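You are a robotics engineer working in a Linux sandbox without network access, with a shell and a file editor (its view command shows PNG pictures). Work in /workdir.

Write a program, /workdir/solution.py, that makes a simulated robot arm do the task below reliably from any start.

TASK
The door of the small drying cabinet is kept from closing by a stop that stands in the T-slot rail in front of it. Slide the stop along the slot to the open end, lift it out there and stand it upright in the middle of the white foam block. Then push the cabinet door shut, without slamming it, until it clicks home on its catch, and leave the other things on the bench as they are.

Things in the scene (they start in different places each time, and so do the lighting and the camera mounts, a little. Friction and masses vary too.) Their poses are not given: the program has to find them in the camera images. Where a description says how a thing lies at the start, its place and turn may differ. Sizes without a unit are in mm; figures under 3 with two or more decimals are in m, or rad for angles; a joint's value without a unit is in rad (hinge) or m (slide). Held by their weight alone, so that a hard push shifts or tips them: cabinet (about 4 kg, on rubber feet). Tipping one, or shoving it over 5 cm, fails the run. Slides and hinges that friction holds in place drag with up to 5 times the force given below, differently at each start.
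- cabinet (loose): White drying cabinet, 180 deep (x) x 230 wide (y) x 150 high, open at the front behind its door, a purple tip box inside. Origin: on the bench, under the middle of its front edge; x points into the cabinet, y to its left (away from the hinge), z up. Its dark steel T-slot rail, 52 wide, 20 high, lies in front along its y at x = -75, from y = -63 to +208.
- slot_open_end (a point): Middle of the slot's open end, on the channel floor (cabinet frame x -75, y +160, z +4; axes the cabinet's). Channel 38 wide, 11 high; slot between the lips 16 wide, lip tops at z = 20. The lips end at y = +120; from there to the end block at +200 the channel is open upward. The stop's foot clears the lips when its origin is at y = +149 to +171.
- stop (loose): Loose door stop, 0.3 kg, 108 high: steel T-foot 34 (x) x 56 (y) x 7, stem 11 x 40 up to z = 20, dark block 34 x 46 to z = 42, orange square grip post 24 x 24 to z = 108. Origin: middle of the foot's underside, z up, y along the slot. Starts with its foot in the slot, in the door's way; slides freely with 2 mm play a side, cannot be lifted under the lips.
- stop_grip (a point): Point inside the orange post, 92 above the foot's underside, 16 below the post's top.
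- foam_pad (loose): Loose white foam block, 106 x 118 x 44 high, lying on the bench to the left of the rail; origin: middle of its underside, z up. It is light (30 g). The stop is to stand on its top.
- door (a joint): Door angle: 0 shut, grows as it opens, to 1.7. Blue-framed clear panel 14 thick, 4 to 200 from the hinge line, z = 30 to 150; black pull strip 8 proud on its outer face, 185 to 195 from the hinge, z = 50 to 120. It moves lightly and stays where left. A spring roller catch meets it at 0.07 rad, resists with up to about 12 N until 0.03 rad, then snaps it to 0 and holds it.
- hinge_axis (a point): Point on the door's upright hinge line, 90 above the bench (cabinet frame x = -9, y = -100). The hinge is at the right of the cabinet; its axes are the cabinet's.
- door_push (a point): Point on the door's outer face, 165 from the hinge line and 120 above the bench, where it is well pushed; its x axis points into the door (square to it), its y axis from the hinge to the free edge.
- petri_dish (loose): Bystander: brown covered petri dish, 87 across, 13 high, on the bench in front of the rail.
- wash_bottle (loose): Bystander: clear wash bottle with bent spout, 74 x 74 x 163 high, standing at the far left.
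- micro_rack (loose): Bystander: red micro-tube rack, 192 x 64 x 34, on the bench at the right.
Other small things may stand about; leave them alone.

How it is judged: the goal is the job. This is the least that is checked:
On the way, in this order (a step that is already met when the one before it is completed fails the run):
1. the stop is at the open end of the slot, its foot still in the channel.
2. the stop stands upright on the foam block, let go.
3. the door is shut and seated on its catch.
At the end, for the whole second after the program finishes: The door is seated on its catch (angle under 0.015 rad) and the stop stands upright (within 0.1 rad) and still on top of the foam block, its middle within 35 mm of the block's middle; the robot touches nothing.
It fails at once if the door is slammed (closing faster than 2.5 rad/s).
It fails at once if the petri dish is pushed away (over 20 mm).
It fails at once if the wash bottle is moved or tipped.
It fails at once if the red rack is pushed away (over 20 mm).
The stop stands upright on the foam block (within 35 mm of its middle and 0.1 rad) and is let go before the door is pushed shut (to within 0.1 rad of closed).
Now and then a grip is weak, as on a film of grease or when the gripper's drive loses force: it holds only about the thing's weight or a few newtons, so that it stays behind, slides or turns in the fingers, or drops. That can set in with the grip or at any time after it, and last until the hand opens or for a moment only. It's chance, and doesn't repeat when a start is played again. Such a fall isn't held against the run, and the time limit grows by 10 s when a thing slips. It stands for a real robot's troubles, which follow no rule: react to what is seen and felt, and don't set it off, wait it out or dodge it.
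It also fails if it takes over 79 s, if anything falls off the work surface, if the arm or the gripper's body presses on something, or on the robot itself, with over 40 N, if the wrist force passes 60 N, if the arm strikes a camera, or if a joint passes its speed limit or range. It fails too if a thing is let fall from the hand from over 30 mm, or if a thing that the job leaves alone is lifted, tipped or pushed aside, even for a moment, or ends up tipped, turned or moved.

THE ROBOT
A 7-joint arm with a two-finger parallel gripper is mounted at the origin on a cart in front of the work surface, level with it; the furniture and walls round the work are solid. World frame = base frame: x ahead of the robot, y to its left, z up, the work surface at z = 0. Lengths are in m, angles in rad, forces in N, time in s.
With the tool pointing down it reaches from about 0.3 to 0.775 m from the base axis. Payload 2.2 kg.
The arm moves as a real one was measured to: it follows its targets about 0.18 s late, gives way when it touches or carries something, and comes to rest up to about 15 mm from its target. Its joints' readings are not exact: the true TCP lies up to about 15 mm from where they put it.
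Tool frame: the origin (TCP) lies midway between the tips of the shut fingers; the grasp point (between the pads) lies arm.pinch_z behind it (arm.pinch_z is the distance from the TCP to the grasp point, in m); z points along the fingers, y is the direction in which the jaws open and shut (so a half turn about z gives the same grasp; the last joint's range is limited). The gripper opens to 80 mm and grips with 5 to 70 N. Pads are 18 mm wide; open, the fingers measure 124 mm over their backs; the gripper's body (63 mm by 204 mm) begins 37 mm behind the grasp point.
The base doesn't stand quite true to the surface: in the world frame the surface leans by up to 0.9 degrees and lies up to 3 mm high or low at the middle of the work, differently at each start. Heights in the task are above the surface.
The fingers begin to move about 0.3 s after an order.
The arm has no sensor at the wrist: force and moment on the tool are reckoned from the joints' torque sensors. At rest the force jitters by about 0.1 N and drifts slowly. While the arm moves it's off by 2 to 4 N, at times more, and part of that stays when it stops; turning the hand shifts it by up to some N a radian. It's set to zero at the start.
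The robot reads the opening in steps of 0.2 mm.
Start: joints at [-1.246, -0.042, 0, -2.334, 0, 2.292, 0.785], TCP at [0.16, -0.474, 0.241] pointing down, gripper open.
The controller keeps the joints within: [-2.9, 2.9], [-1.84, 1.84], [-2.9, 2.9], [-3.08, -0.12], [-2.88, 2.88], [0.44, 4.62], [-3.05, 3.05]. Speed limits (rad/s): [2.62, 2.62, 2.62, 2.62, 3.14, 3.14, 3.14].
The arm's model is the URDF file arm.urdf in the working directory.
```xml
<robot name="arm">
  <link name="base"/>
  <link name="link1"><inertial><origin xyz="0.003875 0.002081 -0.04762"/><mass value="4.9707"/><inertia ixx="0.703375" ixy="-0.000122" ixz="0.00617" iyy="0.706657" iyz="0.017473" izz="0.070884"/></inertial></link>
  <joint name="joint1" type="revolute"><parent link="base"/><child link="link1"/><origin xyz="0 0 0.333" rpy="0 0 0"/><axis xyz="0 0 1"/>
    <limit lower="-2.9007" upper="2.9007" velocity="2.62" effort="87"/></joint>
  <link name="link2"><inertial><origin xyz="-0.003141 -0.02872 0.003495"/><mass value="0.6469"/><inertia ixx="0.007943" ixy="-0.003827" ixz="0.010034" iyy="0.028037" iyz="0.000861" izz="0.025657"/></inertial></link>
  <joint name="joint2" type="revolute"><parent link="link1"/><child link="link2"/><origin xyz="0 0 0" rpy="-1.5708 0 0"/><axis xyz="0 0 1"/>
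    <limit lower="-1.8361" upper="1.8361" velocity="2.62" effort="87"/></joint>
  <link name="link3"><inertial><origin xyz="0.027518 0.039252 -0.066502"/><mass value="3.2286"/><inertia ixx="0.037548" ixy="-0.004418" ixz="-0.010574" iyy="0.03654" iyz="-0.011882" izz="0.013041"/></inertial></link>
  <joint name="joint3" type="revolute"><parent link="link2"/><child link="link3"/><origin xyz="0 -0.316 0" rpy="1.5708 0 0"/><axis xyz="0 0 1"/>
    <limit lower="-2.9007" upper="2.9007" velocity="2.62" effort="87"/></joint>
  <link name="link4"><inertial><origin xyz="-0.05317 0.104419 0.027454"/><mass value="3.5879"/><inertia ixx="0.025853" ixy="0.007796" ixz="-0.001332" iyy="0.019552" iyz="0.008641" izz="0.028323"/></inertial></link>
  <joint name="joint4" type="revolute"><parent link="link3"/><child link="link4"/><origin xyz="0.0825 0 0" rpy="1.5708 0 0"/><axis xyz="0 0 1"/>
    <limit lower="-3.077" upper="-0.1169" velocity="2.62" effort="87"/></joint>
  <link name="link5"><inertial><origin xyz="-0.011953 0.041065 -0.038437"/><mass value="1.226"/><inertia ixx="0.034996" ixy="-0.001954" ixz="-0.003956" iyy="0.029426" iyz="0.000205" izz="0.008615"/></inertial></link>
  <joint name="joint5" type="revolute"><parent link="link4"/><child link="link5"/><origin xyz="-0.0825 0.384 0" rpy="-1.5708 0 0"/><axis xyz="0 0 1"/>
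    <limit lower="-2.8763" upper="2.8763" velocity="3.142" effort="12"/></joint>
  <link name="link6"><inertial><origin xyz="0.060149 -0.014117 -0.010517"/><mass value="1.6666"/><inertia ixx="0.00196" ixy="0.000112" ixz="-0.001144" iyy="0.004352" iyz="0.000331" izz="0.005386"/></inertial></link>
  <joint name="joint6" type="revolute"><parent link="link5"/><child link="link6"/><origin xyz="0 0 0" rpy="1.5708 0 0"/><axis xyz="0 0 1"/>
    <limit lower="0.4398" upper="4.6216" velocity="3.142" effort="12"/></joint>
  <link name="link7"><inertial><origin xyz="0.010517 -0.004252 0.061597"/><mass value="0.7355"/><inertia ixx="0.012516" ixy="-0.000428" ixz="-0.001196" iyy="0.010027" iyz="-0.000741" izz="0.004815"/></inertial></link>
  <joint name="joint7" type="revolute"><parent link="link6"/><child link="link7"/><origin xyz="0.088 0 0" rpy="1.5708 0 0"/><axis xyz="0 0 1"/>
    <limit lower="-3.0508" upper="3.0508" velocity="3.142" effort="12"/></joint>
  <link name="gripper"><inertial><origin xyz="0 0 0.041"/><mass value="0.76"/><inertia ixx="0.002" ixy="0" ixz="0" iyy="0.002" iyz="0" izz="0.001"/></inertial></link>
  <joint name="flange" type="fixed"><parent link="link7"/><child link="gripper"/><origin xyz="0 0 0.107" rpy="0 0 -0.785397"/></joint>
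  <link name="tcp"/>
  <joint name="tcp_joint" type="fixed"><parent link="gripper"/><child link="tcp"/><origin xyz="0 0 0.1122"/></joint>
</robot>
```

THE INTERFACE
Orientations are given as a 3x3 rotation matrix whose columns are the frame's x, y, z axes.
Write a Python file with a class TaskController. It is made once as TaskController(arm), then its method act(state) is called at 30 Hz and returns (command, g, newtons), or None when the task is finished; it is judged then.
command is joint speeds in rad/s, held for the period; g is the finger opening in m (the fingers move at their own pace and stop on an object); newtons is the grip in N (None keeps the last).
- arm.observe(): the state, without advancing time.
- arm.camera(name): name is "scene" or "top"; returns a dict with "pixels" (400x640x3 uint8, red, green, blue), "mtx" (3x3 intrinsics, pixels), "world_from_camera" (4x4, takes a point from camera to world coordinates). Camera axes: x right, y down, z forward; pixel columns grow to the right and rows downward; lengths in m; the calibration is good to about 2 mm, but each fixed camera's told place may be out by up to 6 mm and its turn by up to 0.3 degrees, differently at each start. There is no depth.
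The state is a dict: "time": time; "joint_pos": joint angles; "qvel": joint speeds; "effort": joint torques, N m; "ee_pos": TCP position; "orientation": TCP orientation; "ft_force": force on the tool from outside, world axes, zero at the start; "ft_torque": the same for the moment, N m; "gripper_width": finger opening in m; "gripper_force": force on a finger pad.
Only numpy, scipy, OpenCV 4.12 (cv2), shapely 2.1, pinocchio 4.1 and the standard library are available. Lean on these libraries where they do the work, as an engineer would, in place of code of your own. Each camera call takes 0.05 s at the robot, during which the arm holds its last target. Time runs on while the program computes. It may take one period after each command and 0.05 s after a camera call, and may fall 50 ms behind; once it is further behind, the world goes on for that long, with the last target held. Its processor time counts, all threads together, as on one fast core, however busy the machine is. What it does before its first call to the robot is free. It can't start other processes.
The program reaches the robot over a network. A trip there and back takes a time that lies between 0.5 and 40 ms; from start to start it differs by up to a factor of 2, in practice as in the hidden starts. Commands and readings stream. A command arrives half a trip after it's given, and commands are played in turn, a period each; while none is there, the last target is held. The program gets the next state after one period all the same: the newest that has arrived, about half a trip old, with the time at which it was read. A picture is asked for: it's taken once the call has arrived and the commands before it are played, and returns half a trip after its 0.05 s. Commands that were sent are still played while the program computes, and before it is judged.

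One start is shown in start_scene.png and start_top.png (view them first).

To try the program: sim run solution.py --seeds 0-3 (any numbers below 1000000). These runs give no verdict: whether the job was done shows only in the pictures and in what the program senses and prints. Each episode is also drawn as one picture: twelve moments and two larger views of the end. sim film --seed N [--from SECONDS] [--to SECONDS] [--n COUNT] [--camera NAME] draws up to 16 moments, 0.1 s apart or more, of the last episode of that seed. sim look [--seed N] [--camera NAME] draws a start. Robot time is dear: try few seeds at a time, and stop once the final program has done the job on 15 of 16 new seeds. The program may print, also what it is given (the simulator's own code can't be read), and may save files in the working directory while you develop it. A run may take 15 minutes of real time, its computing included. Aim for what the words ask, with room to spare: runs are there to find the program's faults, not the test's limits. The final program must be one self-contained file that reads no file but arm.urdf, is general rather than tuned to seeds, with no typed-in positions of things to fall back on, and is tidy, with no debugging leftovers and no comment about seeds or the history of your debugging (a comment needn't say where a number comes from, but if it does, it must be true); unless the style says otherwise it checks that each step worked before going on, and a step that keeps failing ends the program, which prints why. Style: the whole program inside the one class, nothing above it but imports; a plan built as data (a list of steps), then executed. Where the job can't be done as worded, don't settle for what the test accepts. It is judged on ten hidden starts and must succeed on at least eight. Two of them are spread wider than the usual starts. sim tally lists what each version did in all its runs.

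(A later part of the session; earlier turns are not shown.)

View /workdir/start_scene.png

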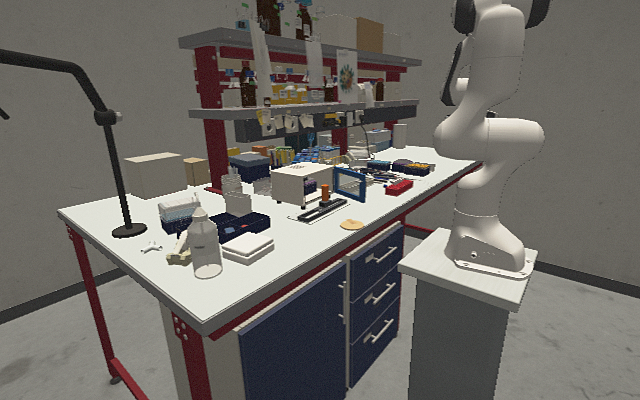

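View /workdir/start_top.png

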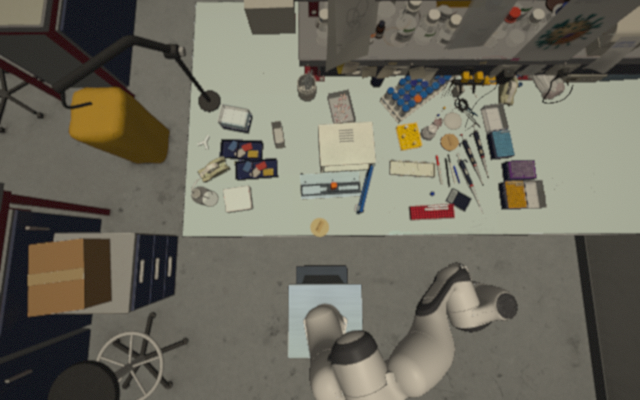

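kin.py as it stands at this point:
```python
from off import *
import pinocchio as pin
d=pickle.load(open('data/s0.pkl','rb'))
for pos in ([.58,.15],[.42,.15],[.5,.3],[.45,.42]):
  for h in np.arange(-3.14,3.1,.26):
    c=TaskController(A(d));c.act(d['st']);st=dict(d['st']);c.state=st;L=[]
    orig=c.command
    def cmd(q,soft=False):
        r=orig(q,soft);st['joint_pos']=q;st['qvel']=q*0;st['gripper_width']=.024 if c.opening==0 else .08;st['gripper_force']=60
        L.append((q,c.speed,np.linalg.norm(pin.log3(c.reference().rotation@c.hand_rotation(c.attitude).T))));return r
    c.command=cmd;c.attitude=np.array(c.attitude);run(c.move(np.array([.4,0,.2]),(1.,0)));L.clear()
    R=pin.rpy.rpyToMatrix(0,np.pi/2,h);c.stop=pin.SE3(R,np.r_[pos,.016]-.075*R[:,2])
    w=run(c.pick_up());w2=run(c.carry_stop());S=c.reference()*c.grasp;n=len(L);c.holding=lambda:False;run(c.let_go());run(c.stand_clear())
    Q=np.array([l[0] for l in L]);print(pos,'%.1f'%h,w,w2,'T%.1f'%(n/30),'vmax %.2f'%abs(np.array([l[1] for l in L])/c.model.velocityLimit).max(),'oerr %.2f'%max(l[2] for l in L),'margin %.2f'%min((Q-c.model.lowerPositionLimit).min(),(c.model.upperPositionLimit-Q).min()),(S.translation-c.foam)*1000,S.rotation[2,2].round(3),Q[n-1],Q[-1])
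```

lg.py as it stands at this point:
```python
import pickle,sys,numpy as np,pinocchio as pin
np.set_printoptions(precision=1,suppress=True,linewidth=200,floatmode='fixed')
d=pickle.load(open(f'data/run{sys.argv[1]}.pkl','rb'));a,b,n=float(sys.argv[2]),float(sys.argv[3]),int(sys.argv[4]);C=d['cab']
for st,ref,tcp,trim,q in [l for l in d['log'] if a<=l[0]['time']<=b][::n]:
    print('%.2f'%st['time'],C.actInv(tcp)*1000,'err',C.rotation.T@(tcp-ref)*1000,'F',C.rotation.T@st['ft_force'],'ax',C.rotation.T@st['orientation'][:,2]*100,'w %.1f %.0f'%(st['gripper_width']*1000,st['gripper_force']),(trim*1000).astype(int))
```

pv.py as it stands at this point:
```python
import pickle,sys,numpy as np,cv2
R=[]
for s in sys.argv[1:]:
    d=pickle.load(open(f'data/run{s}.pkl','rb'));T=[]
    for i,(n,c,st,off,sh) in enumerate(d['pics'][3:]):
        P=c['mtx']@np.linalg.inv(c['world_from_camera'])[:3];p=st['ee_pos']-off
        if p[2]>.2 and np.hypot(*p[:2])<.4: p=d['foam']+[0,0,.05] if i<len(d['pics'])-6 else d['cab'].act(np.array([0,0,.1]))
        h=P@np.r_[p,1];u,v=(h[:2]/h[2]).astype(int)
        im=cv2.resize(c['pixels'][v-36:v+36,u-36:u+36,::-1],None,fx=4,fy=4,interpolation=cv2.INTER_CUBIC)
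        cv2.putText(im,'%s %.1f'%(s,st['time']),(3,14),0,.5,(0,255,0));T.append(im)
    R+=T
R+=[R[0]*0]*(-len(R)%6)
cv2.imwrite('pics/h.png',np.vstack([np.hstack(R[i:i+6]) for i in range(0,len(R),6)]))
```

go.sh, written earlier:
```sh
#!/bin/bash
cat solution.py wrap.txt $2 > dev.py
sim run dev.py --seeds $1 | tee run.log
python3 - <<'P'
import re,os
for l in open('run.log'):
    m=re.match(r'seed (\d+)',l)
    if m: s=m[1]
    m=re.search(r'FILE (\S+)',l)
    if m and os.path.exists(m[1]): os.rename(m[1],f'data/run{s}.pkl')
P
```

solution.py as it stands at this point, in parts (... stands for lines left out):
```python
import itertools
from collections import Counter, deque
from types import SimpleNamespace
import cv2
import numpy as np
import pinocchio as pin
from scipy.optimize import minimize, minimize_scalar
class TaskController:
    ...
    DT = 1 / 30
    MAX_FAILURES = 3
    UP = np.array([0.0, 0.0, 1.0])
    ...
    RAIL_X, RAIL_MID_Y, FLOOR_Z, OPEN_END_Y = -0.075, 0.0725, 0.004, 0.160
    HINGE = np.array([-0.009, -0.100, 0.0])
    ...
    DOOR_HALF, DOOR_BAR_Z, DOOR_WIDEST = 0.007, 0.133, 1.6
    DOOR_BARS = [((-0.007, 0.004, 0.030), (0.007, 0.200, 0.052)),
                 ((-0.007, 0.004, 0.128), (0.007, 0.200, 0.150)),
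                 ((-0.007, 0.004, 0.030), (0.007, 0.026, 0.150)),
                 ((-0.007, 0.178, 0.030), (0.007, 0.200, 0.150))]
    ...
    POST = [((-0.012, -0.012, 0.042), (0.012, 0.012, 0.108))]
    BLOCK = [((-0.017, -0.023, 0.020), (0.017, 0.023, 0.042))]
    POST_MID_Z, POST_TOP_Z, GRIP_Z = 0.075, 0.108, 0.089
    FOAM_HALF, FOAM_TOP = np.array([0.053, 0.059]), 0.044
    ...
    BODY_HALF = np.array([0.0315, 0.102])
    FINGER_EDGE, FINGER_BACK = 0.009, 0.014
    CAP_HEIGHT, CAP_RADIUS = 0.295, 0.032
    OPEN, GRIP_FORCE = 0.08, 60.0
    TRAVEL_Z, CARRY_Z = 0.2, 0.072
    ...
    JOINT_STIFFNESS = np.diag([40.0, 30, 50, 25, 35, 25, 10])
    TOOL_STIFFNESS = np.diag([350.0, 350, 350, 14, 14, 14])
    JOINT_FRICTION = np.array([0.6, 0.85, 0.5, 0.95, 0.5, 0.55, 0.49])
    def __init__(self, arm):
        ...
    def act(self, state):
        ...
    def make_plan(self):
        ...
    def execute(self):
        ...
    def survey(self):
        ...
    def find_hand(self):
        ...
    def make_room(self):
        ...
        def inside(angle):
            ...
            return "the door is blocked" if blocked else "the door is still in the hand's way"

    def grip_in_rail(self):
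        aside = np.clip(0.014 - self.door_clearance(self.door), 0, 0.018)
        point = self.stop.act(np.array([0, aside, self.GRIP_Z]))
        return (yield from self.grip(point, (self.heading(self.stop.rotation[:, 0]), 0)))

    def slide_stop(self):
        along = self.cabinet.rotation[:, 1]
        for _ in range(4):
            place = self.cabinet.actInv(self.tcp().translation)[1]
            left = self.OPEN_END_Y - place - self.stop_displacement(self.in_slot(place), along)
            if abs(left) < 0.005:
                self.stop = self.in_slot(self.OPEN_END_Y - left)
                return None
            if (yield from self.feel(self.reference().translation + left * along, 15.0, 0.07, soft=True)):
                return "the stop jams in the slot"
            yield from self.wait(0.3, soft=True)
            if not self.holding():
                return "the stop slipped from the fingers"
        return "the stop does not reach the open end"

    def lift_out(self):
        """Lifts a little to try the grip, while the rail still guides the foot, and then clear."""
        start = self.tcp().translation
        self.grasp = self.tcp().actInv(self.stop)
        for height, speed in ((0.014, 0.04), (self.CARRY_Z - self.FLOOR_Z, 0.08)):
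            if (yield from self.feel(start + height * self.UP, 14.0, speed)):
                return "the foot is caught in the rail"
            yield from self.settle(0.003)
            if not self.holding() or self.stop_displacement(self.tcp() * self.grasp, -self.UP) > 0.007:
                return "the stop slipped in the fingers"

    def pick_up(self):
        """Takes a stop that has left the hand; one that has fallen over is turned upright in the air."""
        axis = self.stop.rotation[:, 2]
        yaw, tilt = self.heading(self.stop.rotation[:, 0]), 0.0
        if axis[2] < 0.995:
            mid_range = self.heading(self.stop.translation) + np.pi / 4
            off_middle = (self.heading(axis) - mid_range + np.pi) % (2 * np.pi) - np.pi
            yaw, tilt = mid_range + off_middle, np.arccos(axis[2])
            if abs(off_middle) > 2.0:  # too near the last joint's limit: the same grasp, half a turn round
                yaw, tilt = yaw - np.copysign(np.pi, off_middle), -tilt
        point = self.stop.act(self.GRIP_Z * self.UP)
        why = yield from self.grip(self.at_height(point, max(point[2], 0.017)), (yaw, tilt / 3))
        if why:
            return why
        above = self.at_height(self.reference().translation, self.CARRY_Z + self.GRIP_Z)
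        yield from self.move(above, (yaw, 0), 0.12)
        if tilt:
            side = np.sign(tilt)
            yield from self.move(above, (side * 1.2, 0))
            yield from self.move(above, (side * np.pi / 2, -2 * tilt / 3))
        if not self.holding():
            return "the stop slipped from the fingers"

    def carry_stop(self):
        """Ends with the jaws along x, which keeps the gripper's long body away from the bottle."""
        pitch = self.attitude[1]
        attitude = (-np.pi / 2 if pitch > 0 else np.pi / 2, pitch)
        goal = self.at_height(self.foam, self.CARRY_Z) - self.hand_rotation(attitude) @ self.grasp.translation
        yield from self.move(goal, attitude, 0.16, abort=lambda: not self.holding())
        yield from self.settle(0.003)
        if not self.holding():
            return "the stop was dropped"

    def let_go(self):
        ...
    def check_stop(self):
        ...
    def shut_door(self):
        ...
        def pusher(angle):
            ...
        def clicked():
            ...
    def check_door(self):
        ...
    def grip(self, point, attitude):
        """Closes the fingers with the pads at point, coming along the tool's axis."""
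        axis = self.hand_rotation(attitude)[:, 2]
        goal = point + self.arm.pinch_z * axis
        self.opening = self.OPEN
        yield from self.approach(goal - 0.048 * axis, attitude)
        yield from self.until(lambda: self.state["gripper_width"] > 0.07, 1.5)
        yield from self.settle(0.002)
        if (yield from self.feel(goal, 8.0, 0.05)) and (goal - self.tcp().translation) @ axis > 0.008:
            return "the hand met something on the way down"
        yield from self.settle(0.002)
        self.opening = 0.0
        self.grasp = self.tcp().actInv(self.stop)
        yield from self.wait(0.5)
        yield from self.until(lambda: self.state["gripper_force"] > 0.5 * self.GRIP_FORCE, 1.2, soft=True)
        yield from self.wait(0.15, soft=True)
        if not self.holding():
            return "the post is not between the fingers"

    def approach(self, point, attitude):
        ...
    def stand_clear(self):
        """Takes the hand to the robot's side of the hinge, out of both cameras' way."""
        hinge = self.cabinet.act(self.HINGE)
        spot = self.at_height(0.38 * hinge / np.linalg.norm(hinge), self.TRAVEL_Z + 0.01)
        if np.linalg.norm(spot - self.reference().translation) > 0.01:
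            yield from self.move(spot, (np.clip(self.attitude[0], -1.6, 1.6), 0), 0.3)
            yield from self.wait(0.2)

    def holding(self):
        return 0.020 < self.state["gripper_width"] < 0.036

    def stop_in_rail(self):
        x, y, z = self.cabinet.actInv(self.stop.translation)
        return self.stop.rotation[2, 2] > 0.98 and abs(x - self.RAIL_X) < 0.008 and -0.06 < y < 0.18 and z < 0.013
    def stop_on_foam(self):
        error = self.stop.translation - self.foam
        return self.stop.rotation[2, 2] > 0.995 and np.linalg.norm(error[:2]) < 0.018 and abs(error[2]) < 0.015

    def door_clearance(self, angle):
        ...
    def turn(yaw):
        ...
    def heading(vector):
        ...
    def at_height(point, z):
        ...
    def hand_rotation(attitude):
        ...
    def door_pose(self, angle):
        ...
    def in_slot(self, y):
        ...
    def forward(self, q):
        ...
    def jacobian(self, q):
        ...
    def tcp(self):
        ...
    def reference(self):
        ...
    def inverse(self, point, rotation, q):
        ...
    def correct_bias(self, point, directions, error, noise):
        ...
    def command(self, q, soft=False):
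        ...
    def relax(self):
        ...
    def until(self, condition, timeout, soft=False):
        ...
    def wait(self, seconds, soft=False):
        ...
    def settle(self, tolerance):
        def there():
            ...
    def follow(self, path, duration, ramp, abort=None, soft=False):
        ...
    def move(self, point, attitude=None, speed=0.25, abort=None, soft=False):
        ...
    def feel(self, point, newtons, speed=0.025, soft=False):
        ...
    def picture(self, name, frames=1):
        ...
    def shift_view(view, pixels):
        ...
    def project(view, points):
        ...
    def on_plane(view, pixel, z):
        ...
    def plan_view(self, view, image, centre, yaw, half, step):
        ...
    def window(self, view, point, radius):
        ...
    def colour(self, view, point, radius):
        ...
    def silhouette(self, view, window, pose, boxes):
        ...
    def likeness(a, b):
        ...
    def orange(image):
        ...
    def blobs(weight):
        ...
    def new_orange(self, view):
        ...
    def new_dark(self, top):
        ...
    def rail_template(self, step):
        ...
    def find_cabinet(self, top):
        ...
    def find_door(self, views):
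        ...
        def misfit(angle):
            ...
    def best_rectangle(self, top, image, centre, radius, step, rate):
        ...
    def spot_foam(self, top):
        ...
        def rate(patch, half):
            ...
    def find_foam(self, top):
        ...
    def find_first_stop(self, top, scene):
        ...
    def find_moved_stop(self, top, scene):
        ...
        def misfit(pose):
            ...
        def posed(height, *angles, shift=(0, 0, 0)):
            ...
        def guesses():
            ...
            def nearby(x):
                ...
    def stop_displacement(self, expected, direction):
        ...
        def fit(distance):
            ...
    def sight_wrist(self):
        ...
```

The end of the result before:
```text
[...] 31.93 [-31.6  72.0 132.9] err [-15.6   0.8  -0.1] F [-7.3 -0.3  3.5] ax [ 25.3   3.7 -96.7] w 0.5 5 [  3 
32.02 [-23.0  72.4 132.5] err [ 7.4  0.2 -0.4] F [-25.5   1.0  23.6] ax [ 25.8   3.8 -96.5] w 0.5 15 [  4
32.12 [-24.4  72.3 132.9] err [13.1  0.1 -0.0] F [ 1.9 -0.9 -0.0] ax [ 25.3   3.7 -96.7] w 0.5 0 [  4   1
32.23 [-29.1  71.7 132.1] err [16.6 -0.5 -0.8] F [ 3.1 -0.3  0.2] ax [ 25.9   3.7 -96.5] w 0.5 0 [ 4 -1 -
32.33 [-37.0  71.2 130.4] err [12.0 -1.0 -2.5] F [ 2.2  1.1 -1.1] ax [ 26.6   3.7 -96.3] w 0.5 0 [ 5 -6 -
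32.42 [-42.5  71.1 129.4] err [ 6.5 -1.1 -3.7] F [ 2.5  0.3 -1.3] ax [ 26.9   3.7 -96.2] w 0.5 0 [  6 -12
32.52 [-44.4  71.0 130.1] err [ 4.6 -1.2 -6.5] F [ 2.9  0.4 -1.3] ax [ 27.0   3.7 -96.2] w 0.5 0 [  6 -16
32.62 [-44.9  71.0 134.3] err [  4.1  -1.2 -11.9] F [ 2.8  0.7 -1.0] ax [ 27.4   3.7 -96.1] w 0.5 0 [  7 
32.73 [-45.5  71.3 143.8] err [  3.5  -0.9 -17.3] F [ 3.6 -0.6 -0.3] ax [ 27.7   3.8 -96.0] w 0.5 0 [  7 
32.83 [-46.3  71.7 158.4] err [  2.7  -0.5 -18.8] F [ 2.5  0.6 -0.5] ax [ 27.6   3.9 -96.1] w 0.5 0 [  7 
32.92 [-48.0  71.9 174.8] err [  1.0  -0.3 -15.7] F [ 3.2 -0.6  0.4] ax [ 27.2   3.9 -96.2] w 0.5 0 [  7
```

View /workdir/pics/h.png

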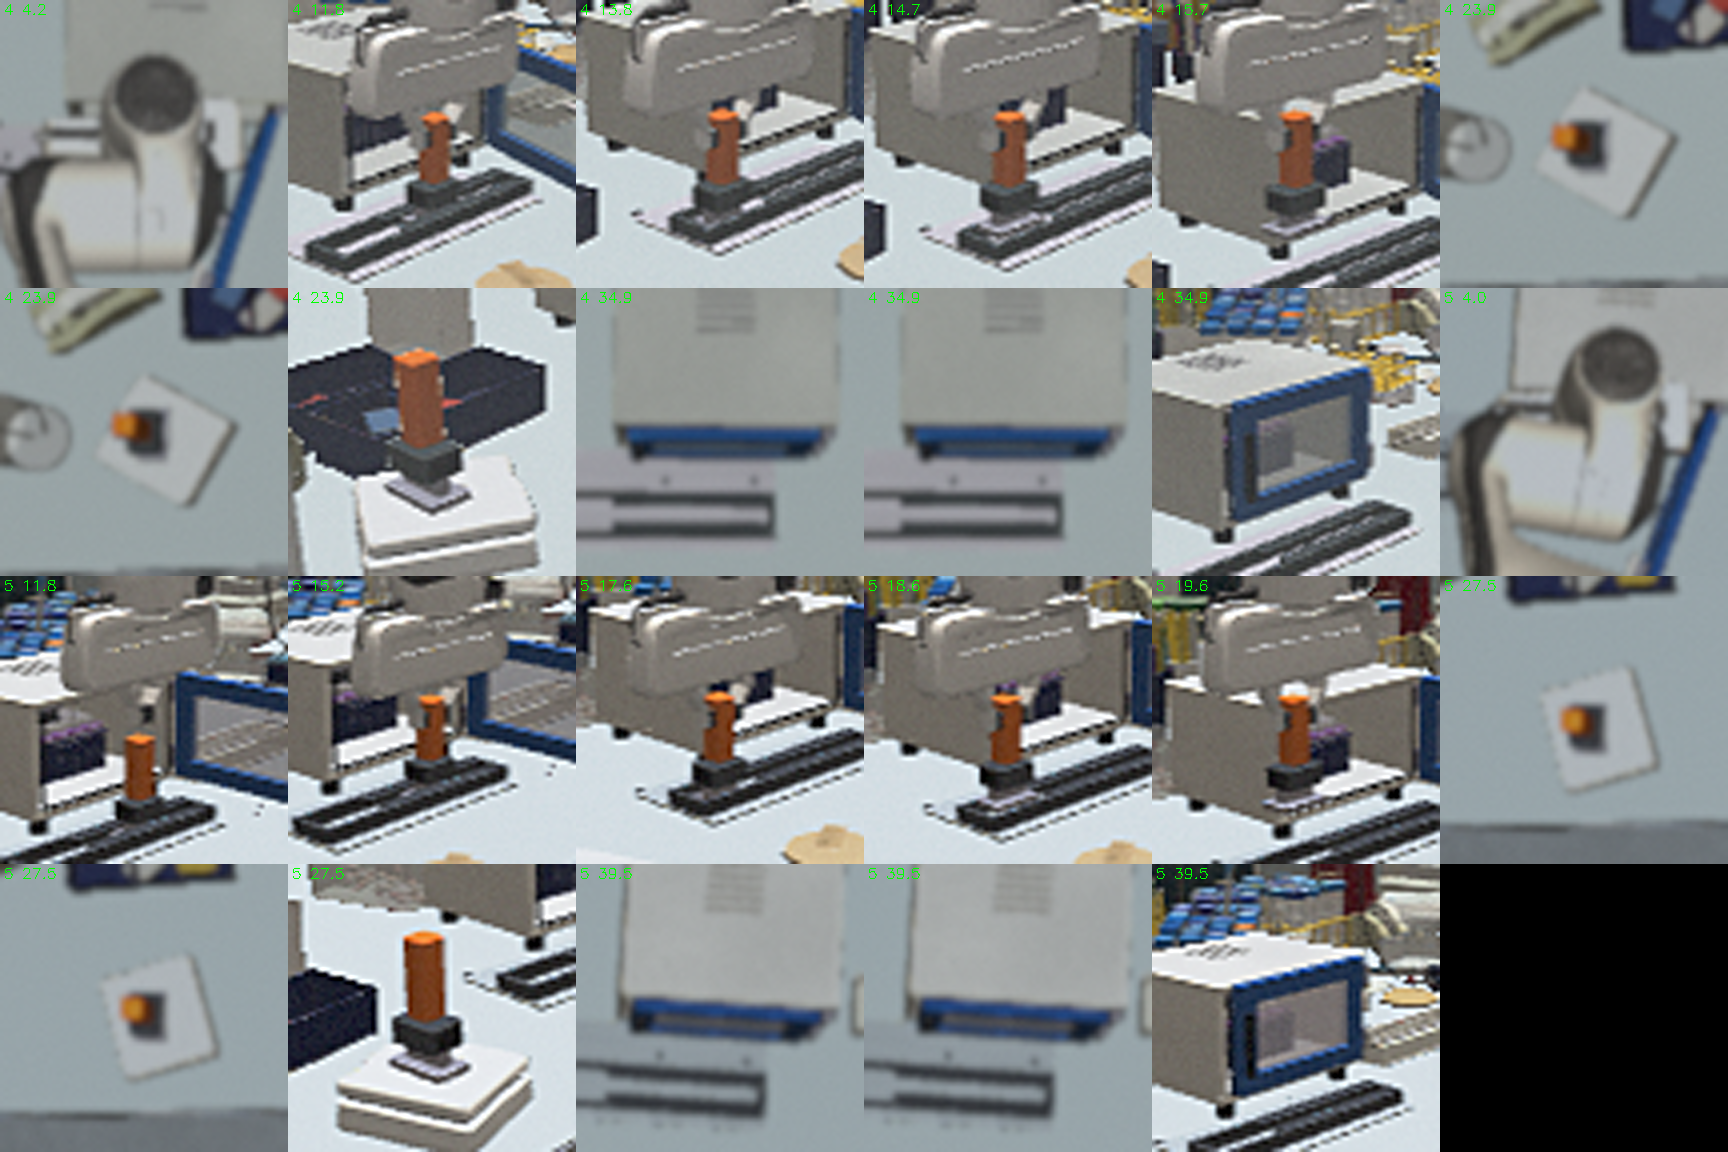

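```bash
cd /workdir; python3 - <<'E'
s=open('solution.py').read()
a=s.index("    def slide_stop");b=s.index("    def lift_out")
s=s[:a]+'''    def slide_stop(self):
        """The jaws centre the post, so where it is seen along the slot also corrects the arm's bias."""
        along = self.cabinet.rotation[:, 1]
        for _ in range(4):
            tip = self.tcp().translation
            place = self.cabinet.actInv(tip)[1]
            further = self.stop_displacement(self.in_slot(place), along)
            self.correct_bias(tip, along[None], further * along, 0.002)
            self.stop = self.in_slot(self.cabinet.actInv(self.tcp().translation)[1])
            left = self.OPEN_END_Y - place - further
            if abs(left) < 0.005:
                return None
            if (yield from self.feel(self.reference().translation + left * along, 15.0, 0.07, soft=True)):
                return "the stop jams in the slot"
            yield from self.wait(0.3, soft=True)
            if not self.holding():
                return "the stop slipped from the fingers"
        return "the stop does not reach the open end"

'''+s[b:]
a=s.index("        why = yield from self.grip(self.at_height(point");b=s.index("    def carry_stop")
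s=s[:a]+'''        why = yield from self.grip(self.at_height(point, max(point[2], 0.017)), (yaw, tilt / 4))
        if why:
            return why
        height = self.TRAVEL_Z + 0.01 if tilt else self.CARRY_Z + self.GRIP_Z
        yield from self.move(self.at_height(self.reference().translation, height), (yaw, 0), 0.15)
        if tilt:
            above, side = self.at_height(self.foam, height), np.sign(tilt)
            yield from self.move(above, (side * 1.1, 0))
            yield from self.move(above, (side * np.pi / 2, -3 * tilt / 4))
        if not self.holding():
            return "the stop slipped from the fingers"

'''+s[b:]
open('solution.py','w').write(s)
E
python3 kin.py | grep -v survey > kin.log; awk '{for(i=1;i<=NF;i++){if($i=="vmax")v=$(i+1);if($i=="oerr")o=$(i+1);if($i=="margin")m=$(i+1)} if(v>0.65||o>0.02||m<0.13||NR%16==0)print}' kin.log | cut -c1-170
cat > hk.txt <<'E'
def HOOK(s, st, r):
    h = s.__dict__.setdefault('_h', dict(on=False, done=False))
    if s.opening > 0 and h['on']: h['on'], h['done'] = False, True
    if not h['done'] and s.grasp is not None and s.opening == 0 and TRIG(s): h['on'] = True
    if h['on'] and DROP:
        h['n'] = h.get('n', 0) + 1
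        if h['n'] > 10: h['on'], h['done'] = False, True
    return (r[0], 0.034 if DROP else 0.027, r[2]) if h['on'] else r
E
(cat hk.txt; echo "DROP=0
def TRIG(s): return s.cabinet.actInv(s.tcp().translation)[1] > .13") > hA.txt
(cat hk.txt; echo "DROP=1
def TRIG(s): return np.linalg.norm((s.tcp().translation-s.foam)[:2]) < .19") > hB.txt
(cat hk.txt; echo "DROP=1
def TRIG(s): return np.linalg.norm((s.tcp().translation-s.foam)[:2]) < .125") > hC.txt
./go.sh 1 hA.txt; ./go.sh 2 hB.txt; ./go.sh 3 hC.txt
```

```text
[0.58, 0.15] 0.8 None None T11.0 vmax 0.49 oerr 0.01 margin 0.33 [ 0. -0. 28.] 1.0 [ 0.3  0.4  0.1 -2.2  1.7  2.1 -1.8] [-0.3 -0.3  0.1 -2.7  0.   2.4 -1.1]
[0.42, 0.15] -3.1 None None T13.0 vmax 0.50 oerr 0.27 margin 0.12 [-0. -0. 28.] 0.968 [ 0.3  0.4  0.1 -2.1  1.6  2.1  1.4] [-0.3 -0.3  0.1 -2.7  0.   2.4  2.1]
[0.42, 0.15] -1.3 None None T11.8 vmax 0.49 oerr 0.00 margin 0.33 [ 0. -0. 28.] 1.0 [ 0.3  0.4  0.1 -2.2  1.7  2.1  1.4] [-0.3 -0.3  0.1 -2.7  0.   2.4  2.1]
[0.42, 0.15] 2.8 None None T13.4 vmax 0.50 oerr 0.01 margin 0.33 [ 0. -0. 28.] 1.0 [ 0.3  0.4  0.1 -2.2  1.7  2.1 -1.8] [-0.3 -0.3  0.1 -2.7  0.   2.4 -1.1]
[0.5, 0.3] 0.8 None None T10.6 vmax 0.50 oerr 0.01 margin 0.33 [ 0. -0. 28.] 1.0 [ 0.3  0.4  0.1 -2.2  1.7  2.1 -1.8] [-0.3 -0.3  0.1 -2.7  0.   2.4 -1.1]
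[0.45, 0.42] -1.3 None None T12.6 vmax 0.37 oerr 0.00 margin 0.33 [ 0. -0. 28.] 1.0 [ 0.3  0.4  0.1 -2.2  1.7  2.1  1.4] [-0.3 -0.3  0.1 -2.7  0.   2.4  2.1]
[0.45, 0.42] 2.8 None None T12.1 vmax 0.49 oerr 0.01 margin 0.33 [ 0. -0. 28.] 1.0 [ 0.3  0.4  0.1 -2.2  1.7  2.1 -1.8] [-0.3 -0.3  0.1 -2.7  0.   2.4 -1.1]
seed 1: ran (48.58 s, 0.56 s of it while the program computed)
  peaks (forces smoothed over 0.04 s; joint_speed as a share of its limit): {'wrist_N': 20.89, 'joint_speed': 0.38}
  printed:
            cab [ 625.3 -101.1] door 1.418 foam [486. 403.] stop-foam [  60. -485.  -40.] axis [0. 0. 1.] yaw 0.18
      0.0 s  survey the bench: done
            residual [-6.  7.]
            residual [-4.9]
            residual [2.]
      8.1 s  find the hand: done
      8.1 s  make room beside the door: done
     11.5 s  grip the stop: done
            residual [1.]
            residual [2.]
     13.8 s  slide the stop to the open end: done
     14.5 s  lift the stop out: the stop slipped in the fingers
     17.8 s  free the hand: done
            cab [ 625.3 -101.2] door 1.419 foam [486. 403.] stop-foam [  37. -359.  -40.] axis [0. 0. 1.] yaw 0.18
     19.4 s  survey the bench: done
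     19.4 s  make room beside the door: done
     24.8 s  grip the stop: done
            residual [0.]
     24.8 s  slide the stop to the open end: done
     26.8 s  lift the stop out: done
     29.6 s  carry the stop to the foam: done
     32.7 s  stand the stop on the foam: done
            cab [ 625.4 -101.1] door 1.420 foam [486. 403.] stop-foam [2. 5. 0.] axis [0. 0. 1.] yaw 1.31
     35.4 s  check the stop: done
     45.4 s  push the door shut: done
            cab [ 626.3 -101.2] door -0.003 foam [486. 403.] stop-foam [2. 5. 0.] axis [0. 0. 1.] yaw -0.26
     47.0 s  check the door: done
    FILE data/r173777.pkl bias [ 3.  6.  3. -8. -0. -5.  0. -5.  3. -1.] disp [1, 2, 13, 0, 0, 1]
seed 1 drawn, picture: /workdir/pics/film_27_1.png
1 run
seed 2: ran (47.99 s, 0.5 s of it while the program computed)
  peaks (forces smoothed over 0.04 s; joint_speed as a share of its limit): {'wrist_N': 21.79, 'joint_speed': 0.32}
  printed:
            cab [605.6 -80.5] door 1.339 foam [473. 370.] stop-foam [  67. -388.  -40.] axis [0. 0. 1.] yaw -0.16
      0.0 s  survey the bench: done
            residual [ 3. -1.]
            residual [-4.6]
            residual [4.2]
      8.1 s  find the hand: done
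      8.1 s  make room beside the door: done
     11.5 s  grip the stop: done
            residual [5.]
            residual [2.]
     13.6 s  slide the stop to the open end: done
     15.6 s  lift the stop out: done
     17.9 s  carry the stop to the foam: the stop was dropped
     19.5 s  free the hand: done
            cab [605.7 -80.4] door 1.340 foam [473. 370.] stop-foam [  24. -104.  -44.] axis [0. 0. 1.] yaw 0.79
     21.9 s  survey the bench: done
     28.7 s  pick the stop up again: done
     30.0 s  carry the stop to the foam: done
     32.8 s  stand the stop on the foam: done
            cab [605.7 -80.4] door 1.337 foam [473. 370.] stop-foam [-2.  4.  0.] axis [0. 0. 1.] yaw 1.31
     35.3 s  check the stop: done
     44.7 s  push the door shut: done
            cab [606.5 -80.5] door 0.001 foam [473. 370.] stop-foam [-2.  4.  0.] axis [0. 0. 1.] yaw -0.26
     46.4 s  check the door: done
    FILE data/r848820.pkl bias [-0.  7.  3. -3.  5. -4.  0.  3.  0. -1.] disp [5, 2, 0, -1]
seed 2 drawn, picture: /workdir/pics/film_28_2.png
1 run
seed 3: ran (63.54 s, 0.72 s of it while the program computed)
  peaks (forces smoothed over 0.04 s; joint_speed as a share of its limit): {'wrist_N': 18.86, 'joint_speed': 0.43}
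  printed:
            cab [ 592.6 -116.6] door 1.475 foam [456. 345.] stop-foam [  62. -435.  -40.] axis [0. 0. 1.] yaw -0.04
      0.0 s  survey the bench: done
            residual [-1. -3.]
            residual [-2.9]
            residual [2.]
      8.3 s  find the hand: done
     11.4 s  make room beside the door: done
     15.5 s  grip the stop: done
            residual [-1.]
            residual [-2.]
     18.0 s  slide the stop to the open end: done
     20.0 s  lift the stop out: done
     22.5 s  carry the stop to the foam: the stop was dropped
     24.1 s  free the hand: done
            cab [ 592.7 -116.5] door 1.588 foam [458. 341.] stop-foam [  2. -52.   0.] axis [0. 0. 1.] yaw 1.05
     26.6 s  survey the bench: done
     33.1 s  pick the stop up again: the stop slipped from the fingers
     34.6 s  free the hand: done
            cab [ 592.6 -116.6] door 1.577 foam [458. 341.] stop-foam [ -3. -47.   0.] axis [0. 0. 1.] yaw 0.79
     37.0 s  survey the bench: done
     43.4 s  pick the stop up again: done
     44.6 s  carry the stop to the foam: done
     47.5 s  stand the stop on the foam: done
            cab [ 592.7 -116.5] door 1.589 foam [459. 343.] stop-foam [-10.  10.   0.] axis [0. 0. 1.] yaw 1.57
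     50.0 s  check the stop: done
     60.3 s  push the door shut: done
            cab [ 594.1 -116.8] door 0.001 foam [459. 343.] stop-foam [-10.  10.   0.] axis [0. 0. 1.] yaw 0.00
     61.9 s  check the door: done
    FILE data/r820640.pkl bias [-2.  3. -3. -4. -1. -3. -0. -0. -2. -0.] disp [-1, -2, 2, 1]
seed 3 drawn, picture: /workdir/pics/film_29_3.png
1 run
```

```bash
cd /workdir; sim film --seed 3 --from 21.4 --to 34 --n 16 --camera scene; python3 lg.py 3 29 34 5 | cut -c1-112; python3 pv.py 3
```

View /workdir/pics/h.png

View /workdir/pics/film_29_3.png

```text
picture: /workdir/pics/part_1_3.png
29.02 [-151.2  401.5  196.8] err [-0.9  1.5 -3.2] F [-1.1 -1.2 -0.8] ax [   0.1    0.9 -100.0] w 80.1 0 [  0  15
29.18 [-148.9  400.5  196.2] err [1.4 0.5 1.7] F [-2.0 -0.5 -1.5] ax [   0.1    0.7 -100.0] w 80.1 0 [  0  10  -
29.35 [-148.6  399.3  189.4] err [ 1.7 -0.7 11.8] F [-1.4 -1.2  0.1] ax [  -0.2    0.2 -100.0] w 80.1 0 [  2   9
29.52 [-148.7  399.6  172.2] err [ 1.6 -0.4 -0.0] F [-0.7 -1.3 -1.9] ax [  -0.1    0.1 -100.0] w 80.1 0 [  4   6
29.68 [-149.4  400.0  168.5] err [ 0.9 -0.0 -3.7] F [-0.5 -0.6 -0.4] ax [  -0.1    0.2 -100.0] w 80.1 0 [  5   1
29.85 [-149.1  400.3  168.7] err [ 1.3  0.2 -3.5] F [-0.9 -0.5 -0.3] ax [   0.0    0.3 -100.0] w 80.1 0 [  6  -3
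30.02 [-148.7  400.5  169.2] err [ 1.6  0.4 -3.0] F [-0.5 -0.7 -0.1] ax [   0.2    0.4 -100.0] w 80.1 0 [  7  -8
30.18 [-148.5  400.6  170.7] err [ 1.8  0.6 -1.5] F [-1.0 -1.1 -0.2] ax [   0.4    0.5 -100.0] w 80.1 0 [  8 -13
30.35 [-149.1  400.5  172.0] err [1.2 0.4 1.7] F [-0.7 -1.4 -1.1] ax [   0.6    0.6 -100.0] w 80.1 0 [  8 -15  -
30.52 [-150.5  400.0  169.4] err [-0.2 -0.0  7.2] F [-1.6 -1.0 -1.3] ax [   0.8    0.7 -100.0] w 80.1 0 [  9 -15
30.68 [-152.5  399.6  162.4] err [-2.2 -0.5  8.5] F [-1.7 -1.1 -1.1] ax [   1.0    0.9 -100.0] w 80.1 0 [  9 -11
30.85 [-152.0  399.6  154.3] err [-1.6 -0.4  8.6] F [-2.1 -1.1  0.0] ax [   0.9    0.8 -100.0] w 80.1 0 [  8  -7
31.02 [-151.1  399.5  144.5] err [-0.7 -0.6  7.1] F [-1.7 -0.6 -0.4] ax [   0.9    0.7 -100.0] w 80.1 0 [  8  -4
31.18 [-150.6  399.7  134.9] err [-0.3 -0.3  5.7] F [-0.6 -1.3 -0.6] ax [   0.8    0.8 -100.0] w 80.1 0 [  8  -3
31.35 [-150.5  400.1  126.1] err [-0.2  0.1  1.9] F [-2.0 -1.3 -1.3] ax [   0.8    0.8 -100.0] w 80.1 0 [  8  -2
31.52 [-150.6  400.2  123.0] err [-0.3  0.2 -1.2] F [-1.4 -0.7 -0.4] ax [   0.8    0.8 -100.0] w 80.1 0 [  8  -3
31.68 [-150.6  400.2  123.0] err [-0.3  0.2 -1.2] F [-1.6 -1.0 -1.0] ax [   0.8    0.8 -100.0] w 80.1 0 [  8  -4
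31.85 [-150.6  400.2  123.0] err [-0.3  0.2 -1.2] F [-1.7 -1.3 -1.1] ax [   0.8    0.8 -100.0] w 73.8 0 [  8  -5
32.02 [-150.6  400.2  123.0] err [-0.3  0.2 -1.2] F [-1.3 -1.0 -1.0] ax [   0.8    0.8 -100.0] w 57.6 0 [  8  -5
32.18 [-150.6  400.2  123.0] err [-0.3  0.2 -1.2] F [-1.2 -0.9 -1.1] ax [   0.8    0.8 -100.0] w 41.0 0 [  8  -5
32.35 [-149.9  399.2  123.0] err [ 0.4 -0.8 -1.2] F [-2.5 -1.7 -2.2] ax [   0.8    0.7 -100.0] w 24.6 46 [  8  -
32.52 [-149.9  399.2  123.0] err [ 0.4 -0.8 -1.6] F [-2.9 -0.8 -0.9] ax [   0.8    0.7 -100.0] w 23.5 45 [  8  -
32.68 [-149.6  399.4  123.7] err [  0.7  -0.7 -11.2] F [-2.7 -1.8 -3.0] ax [   0.9    0.8 -100.0] w 23.9 14 [  8
32.85 [-148.9  399.5  135.6] err [  1.4  -0.5 -18.0] F [-1.5 -1.1 -3.5] ax [   1.2    0.6 -100.0] w 23.9 14 [  7
33.02 [-148.1  399.8  154.6] err [ 2.2 -0.3 -6.4] F [-1.6  0.0 -0.5] ax [   1.2    0.1 -100.0] w 20.4 0 [  7 -14
33.18 [-147.3  400.0  162.4] err [ 3.0 -0.1  1.4] F [-1.6 -0.8 -1.4] ax [   1.8    0.3 -100.0] w 0.9 0 [  6 -15 
33.35 [-147.1  400.1  163.2] err [3.2 0.1 2.2] F [-1.3 -0.6 -1.5] ax [   2.0    0.4 -100.0] w 0.5 0 [  6 -15  -4
33.52 [-147.4  400.1  163.1] err [2.9 0.1 2.1] F [-1.4 -0.8 -1.9] ax [   1.8    0.4 -100.0] w 9.7 0 [  5 -15  -3
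33.68 [-148.3  399.9  162.5] err [ 2.0 -0.1  1.5] F [-1.7 -0.5 -2.0] ax [   1.5    0.5 -100.0] w 26.1 0 [  5 -15
33.85 [-149.3  400.0  161.8] err [ 1.0 -0.0  0.8] F [-1.4 -0.4 -1.9] ax [   1.2    0.6 -100.0] w 42.7 0 [  4 -14
```

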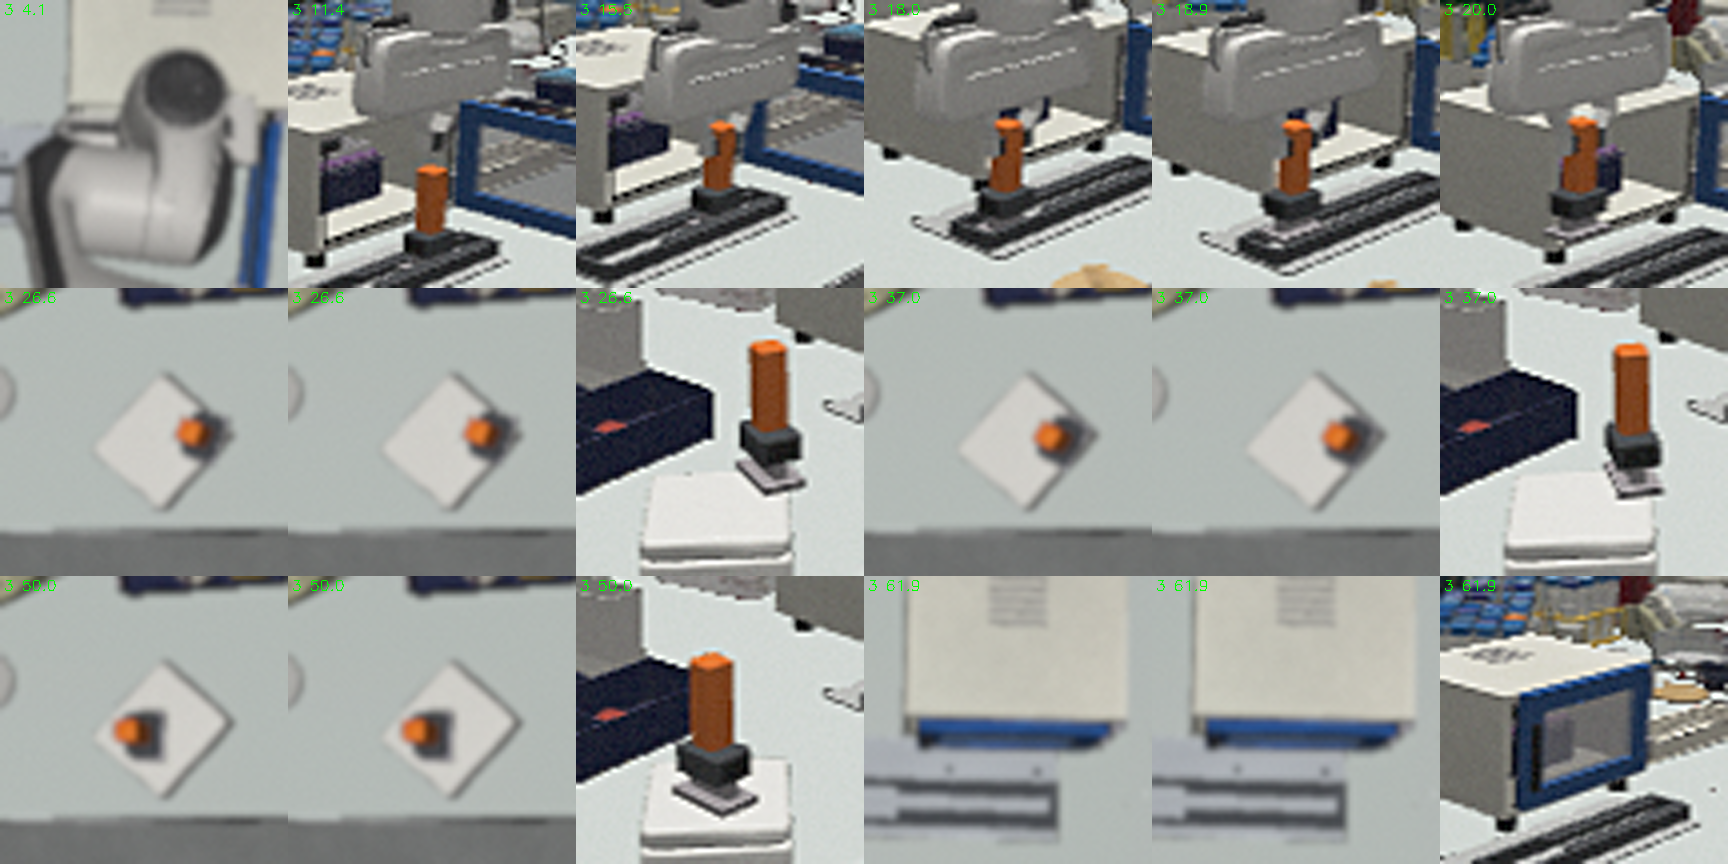

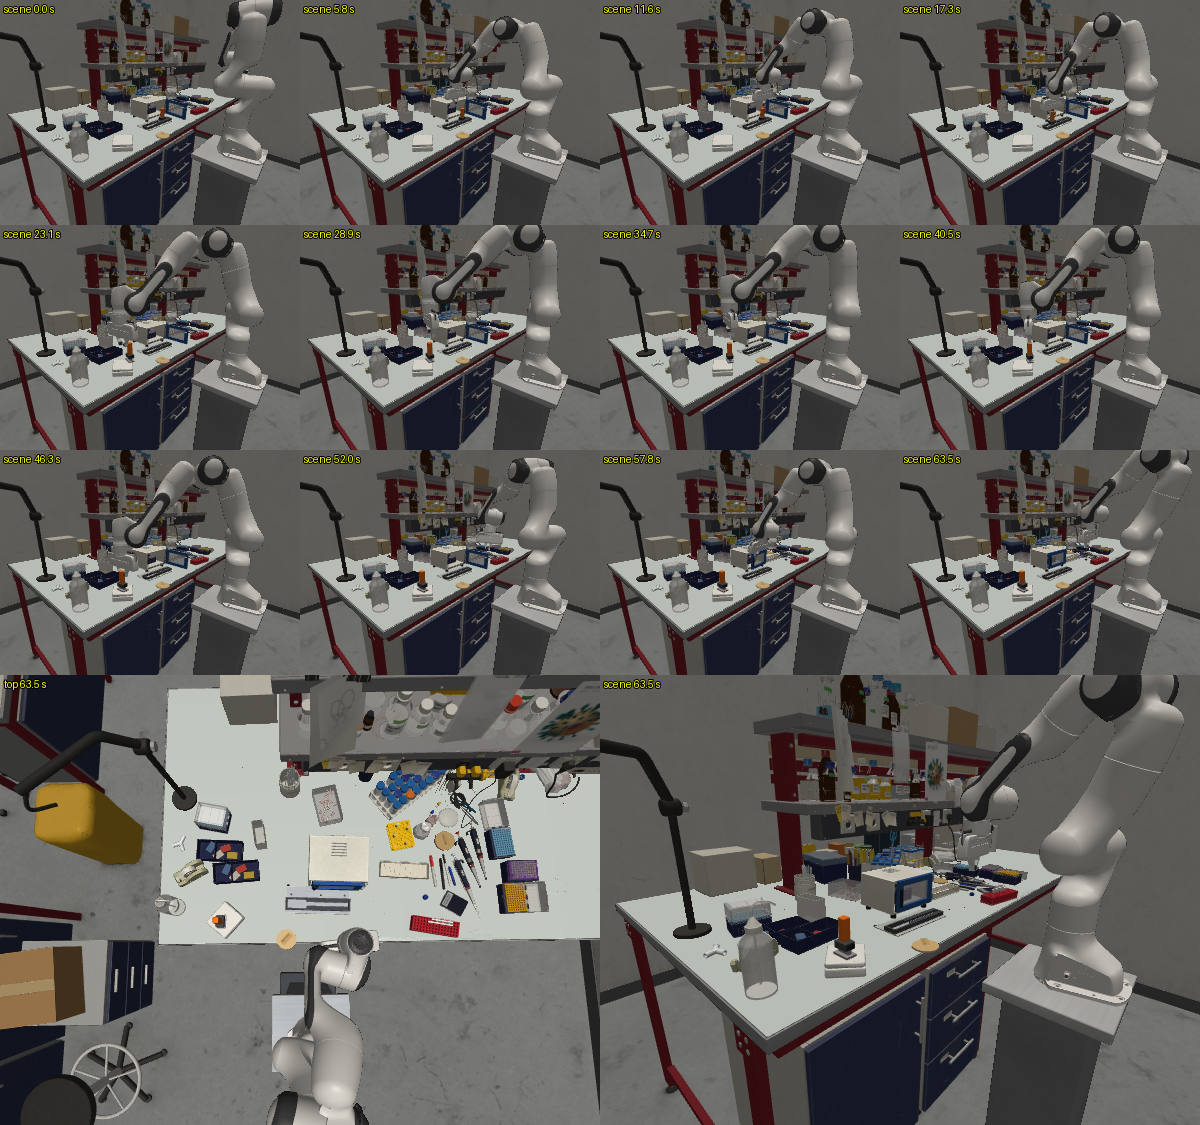

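```bash
cd /workdir; python3 - <<'E'
s=open('solution.py').read()
s=s.replace('''        self.grasp = self.tcp().actInv(self.stop)
        yield from self.wait(0.5)''','''        self.grasp = self.stop_in_hand()
        yield from self.wait(0.5)''')
s=s.replace('''        self.grasp = self.tcp().actInv(self.stop)
        for height''','''        self.grasp = self.stop_in_hand()
        for height''')
s=s.replace('''    def holding(self):''','''    def stop_in_hand(self):
        """The stop's pose in the tool frame once the jaws have centred it."""
        pose = self.tcp().actInv(self.stop)
        return pin.SE3(pose.rotation, pose.translation * [1, 0, 1])

    def holding(self):''')
s=s.replace("np.linalg.norm(error[:2]) < 0.018","np.linalg.norm(error[:2]) < 0.02")
open('solution.py','w').write(s)
E
sed -i 's/< .125/< .148/' hC.txt; ./go.sh 6-7 hC.txt; python3 pv.py 6 7
```

View /workdir/pics/h.png

```text
seed 6: stopped at 40.43 s: the force at the wrist passed 60 N (40.43 s, 0.46 s of it while the program computed)
  peaks (forces smoothed over 0.04 s; joint_speed as a share of its limit): {'wrist_N': 60.43, 'joint_speed': 0.55}
  printed:
            cab [623.9 -95.2] door 1.462 foam [439. 387.] stop-foam [ 112. -433.  -40.] axis [0. 0. 1.] yaw -0.05
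      0.0 s  survey the bench: done
            residual [-2.  0.]
            residual [-5.4]
            residual [5.7]
      8.2 s  find the hand: done
      8.2 s  make room beside the door: done
     11.6 s  grip the stop: done
            residual [1.]
            residual [2.]
     13.8 s  slide the stop to the open end: done
     15.7 s  lift the stop out: done
     18.3 s  carry the stop to the foam: the stop was dropped
     19.9 s  free the hand: done
            cab [624.1 -95.3] door 1.458 foam [434. 390.] stop-foam [  91. -106.  -17.] axis [ 0.85 -0.52 -0.1 ] yaw 1.02
     22.5 s  survey the bench: done
     28.7 s  pick the stop up again: the hand met something on the way down
     30.4 s  free the hand: done
            cab [624.1 -95.3] door 1.456 foam [434. 390.] stop-foam [  92. -106.  -15.] axis [ 0.85 -0.52 -0.1 ] yaw 1.02
     32.7 s  survey the bench: done
seed 7: ran (45.23 s, 0.57 s of it while the program computed)
  peaks (forces smoothed over 0.04 s; joint_speed as a share of its limit): {'wrist_N': 8.94, 'joint_speed': 0.48}
  printed:
            cab [647.2 -61.1] door 1.497 foam [496. 312.] stop-foam [  83. -309.  -40.] axis [0. 0. 1.] yaw -0.11
      0.0 s  survey the bench: done
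            residual [-3.  0.]
            residual [-3.2]
            residual [6.4]
      8.1 s  find the hand: done
      8.1 s  make room beside the door: done
     11.4 s  grip the stop: done
            residual [2.]
            residual [0.]
     13.4 s  slide the stop to the open end: done
     15.5 s  lift the stop out: done
     17.9 s  carry the stop to the foam: the stop was dropped
     19.5 s  free the hand: done
            cab [647.4 -60.5] door 1.497 foam [496. 315.] stop-foam [ 33. -80. -17.] axis [ 0.77 -0.63 -0.08] yaw 0.89
     21.8 s  survey the bench: done
     27.0 s  pick the stop up again: the hand met something on the way down
     28.7 s  free the hand: done
            cab [647.4 -60.5] door 1.502 foam [496. 315.] stop-foam [ 34. -79. -20.] axis [ 0.76 -0.64 -0.05] yaw 0.87
     30.7 s  survey the bench: done
     35.4 s  pick the stop up again: the hand met something on the way down
     37.1 s  free the hand: done
            cab [647.4 -60.5] door 1.502 foam [496. 315.] stop-foam [ 34. -79. -20.] axis [ 0.76 -0.64 -0.04] yaw 0.87
     39.2 s  survey the bench: done
     43.9 s  pick the stop up again: the hand met something on the way down
    Giving up: 'pick the stop up again' failed 3 times, last because the hand met something on the way down.
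    FILE data/r771095.pkl bias [-0.  7.  1. -6.  2. -3. -0. -1.  0. -2.] disp [2, 0, -1, -1]
seed 6 drawn, picture: /workdir/pics/film_31_6.png
seed 7 drawn, picture: /workdir/pics/film_31_7.png
2 run
Traceback (most recent call last):
  File "/workdir/pv.py", line 4, in <module>
    d=pickle.load(open(f'data/run{s}.pkl','rb'));T=[]
                  ~~~~^^^^^^^^^^^^^^^^^^^^^^^^^
FileNotFoundError: [Errno 2] No such file or directory: 'data/run6.pkl'
```

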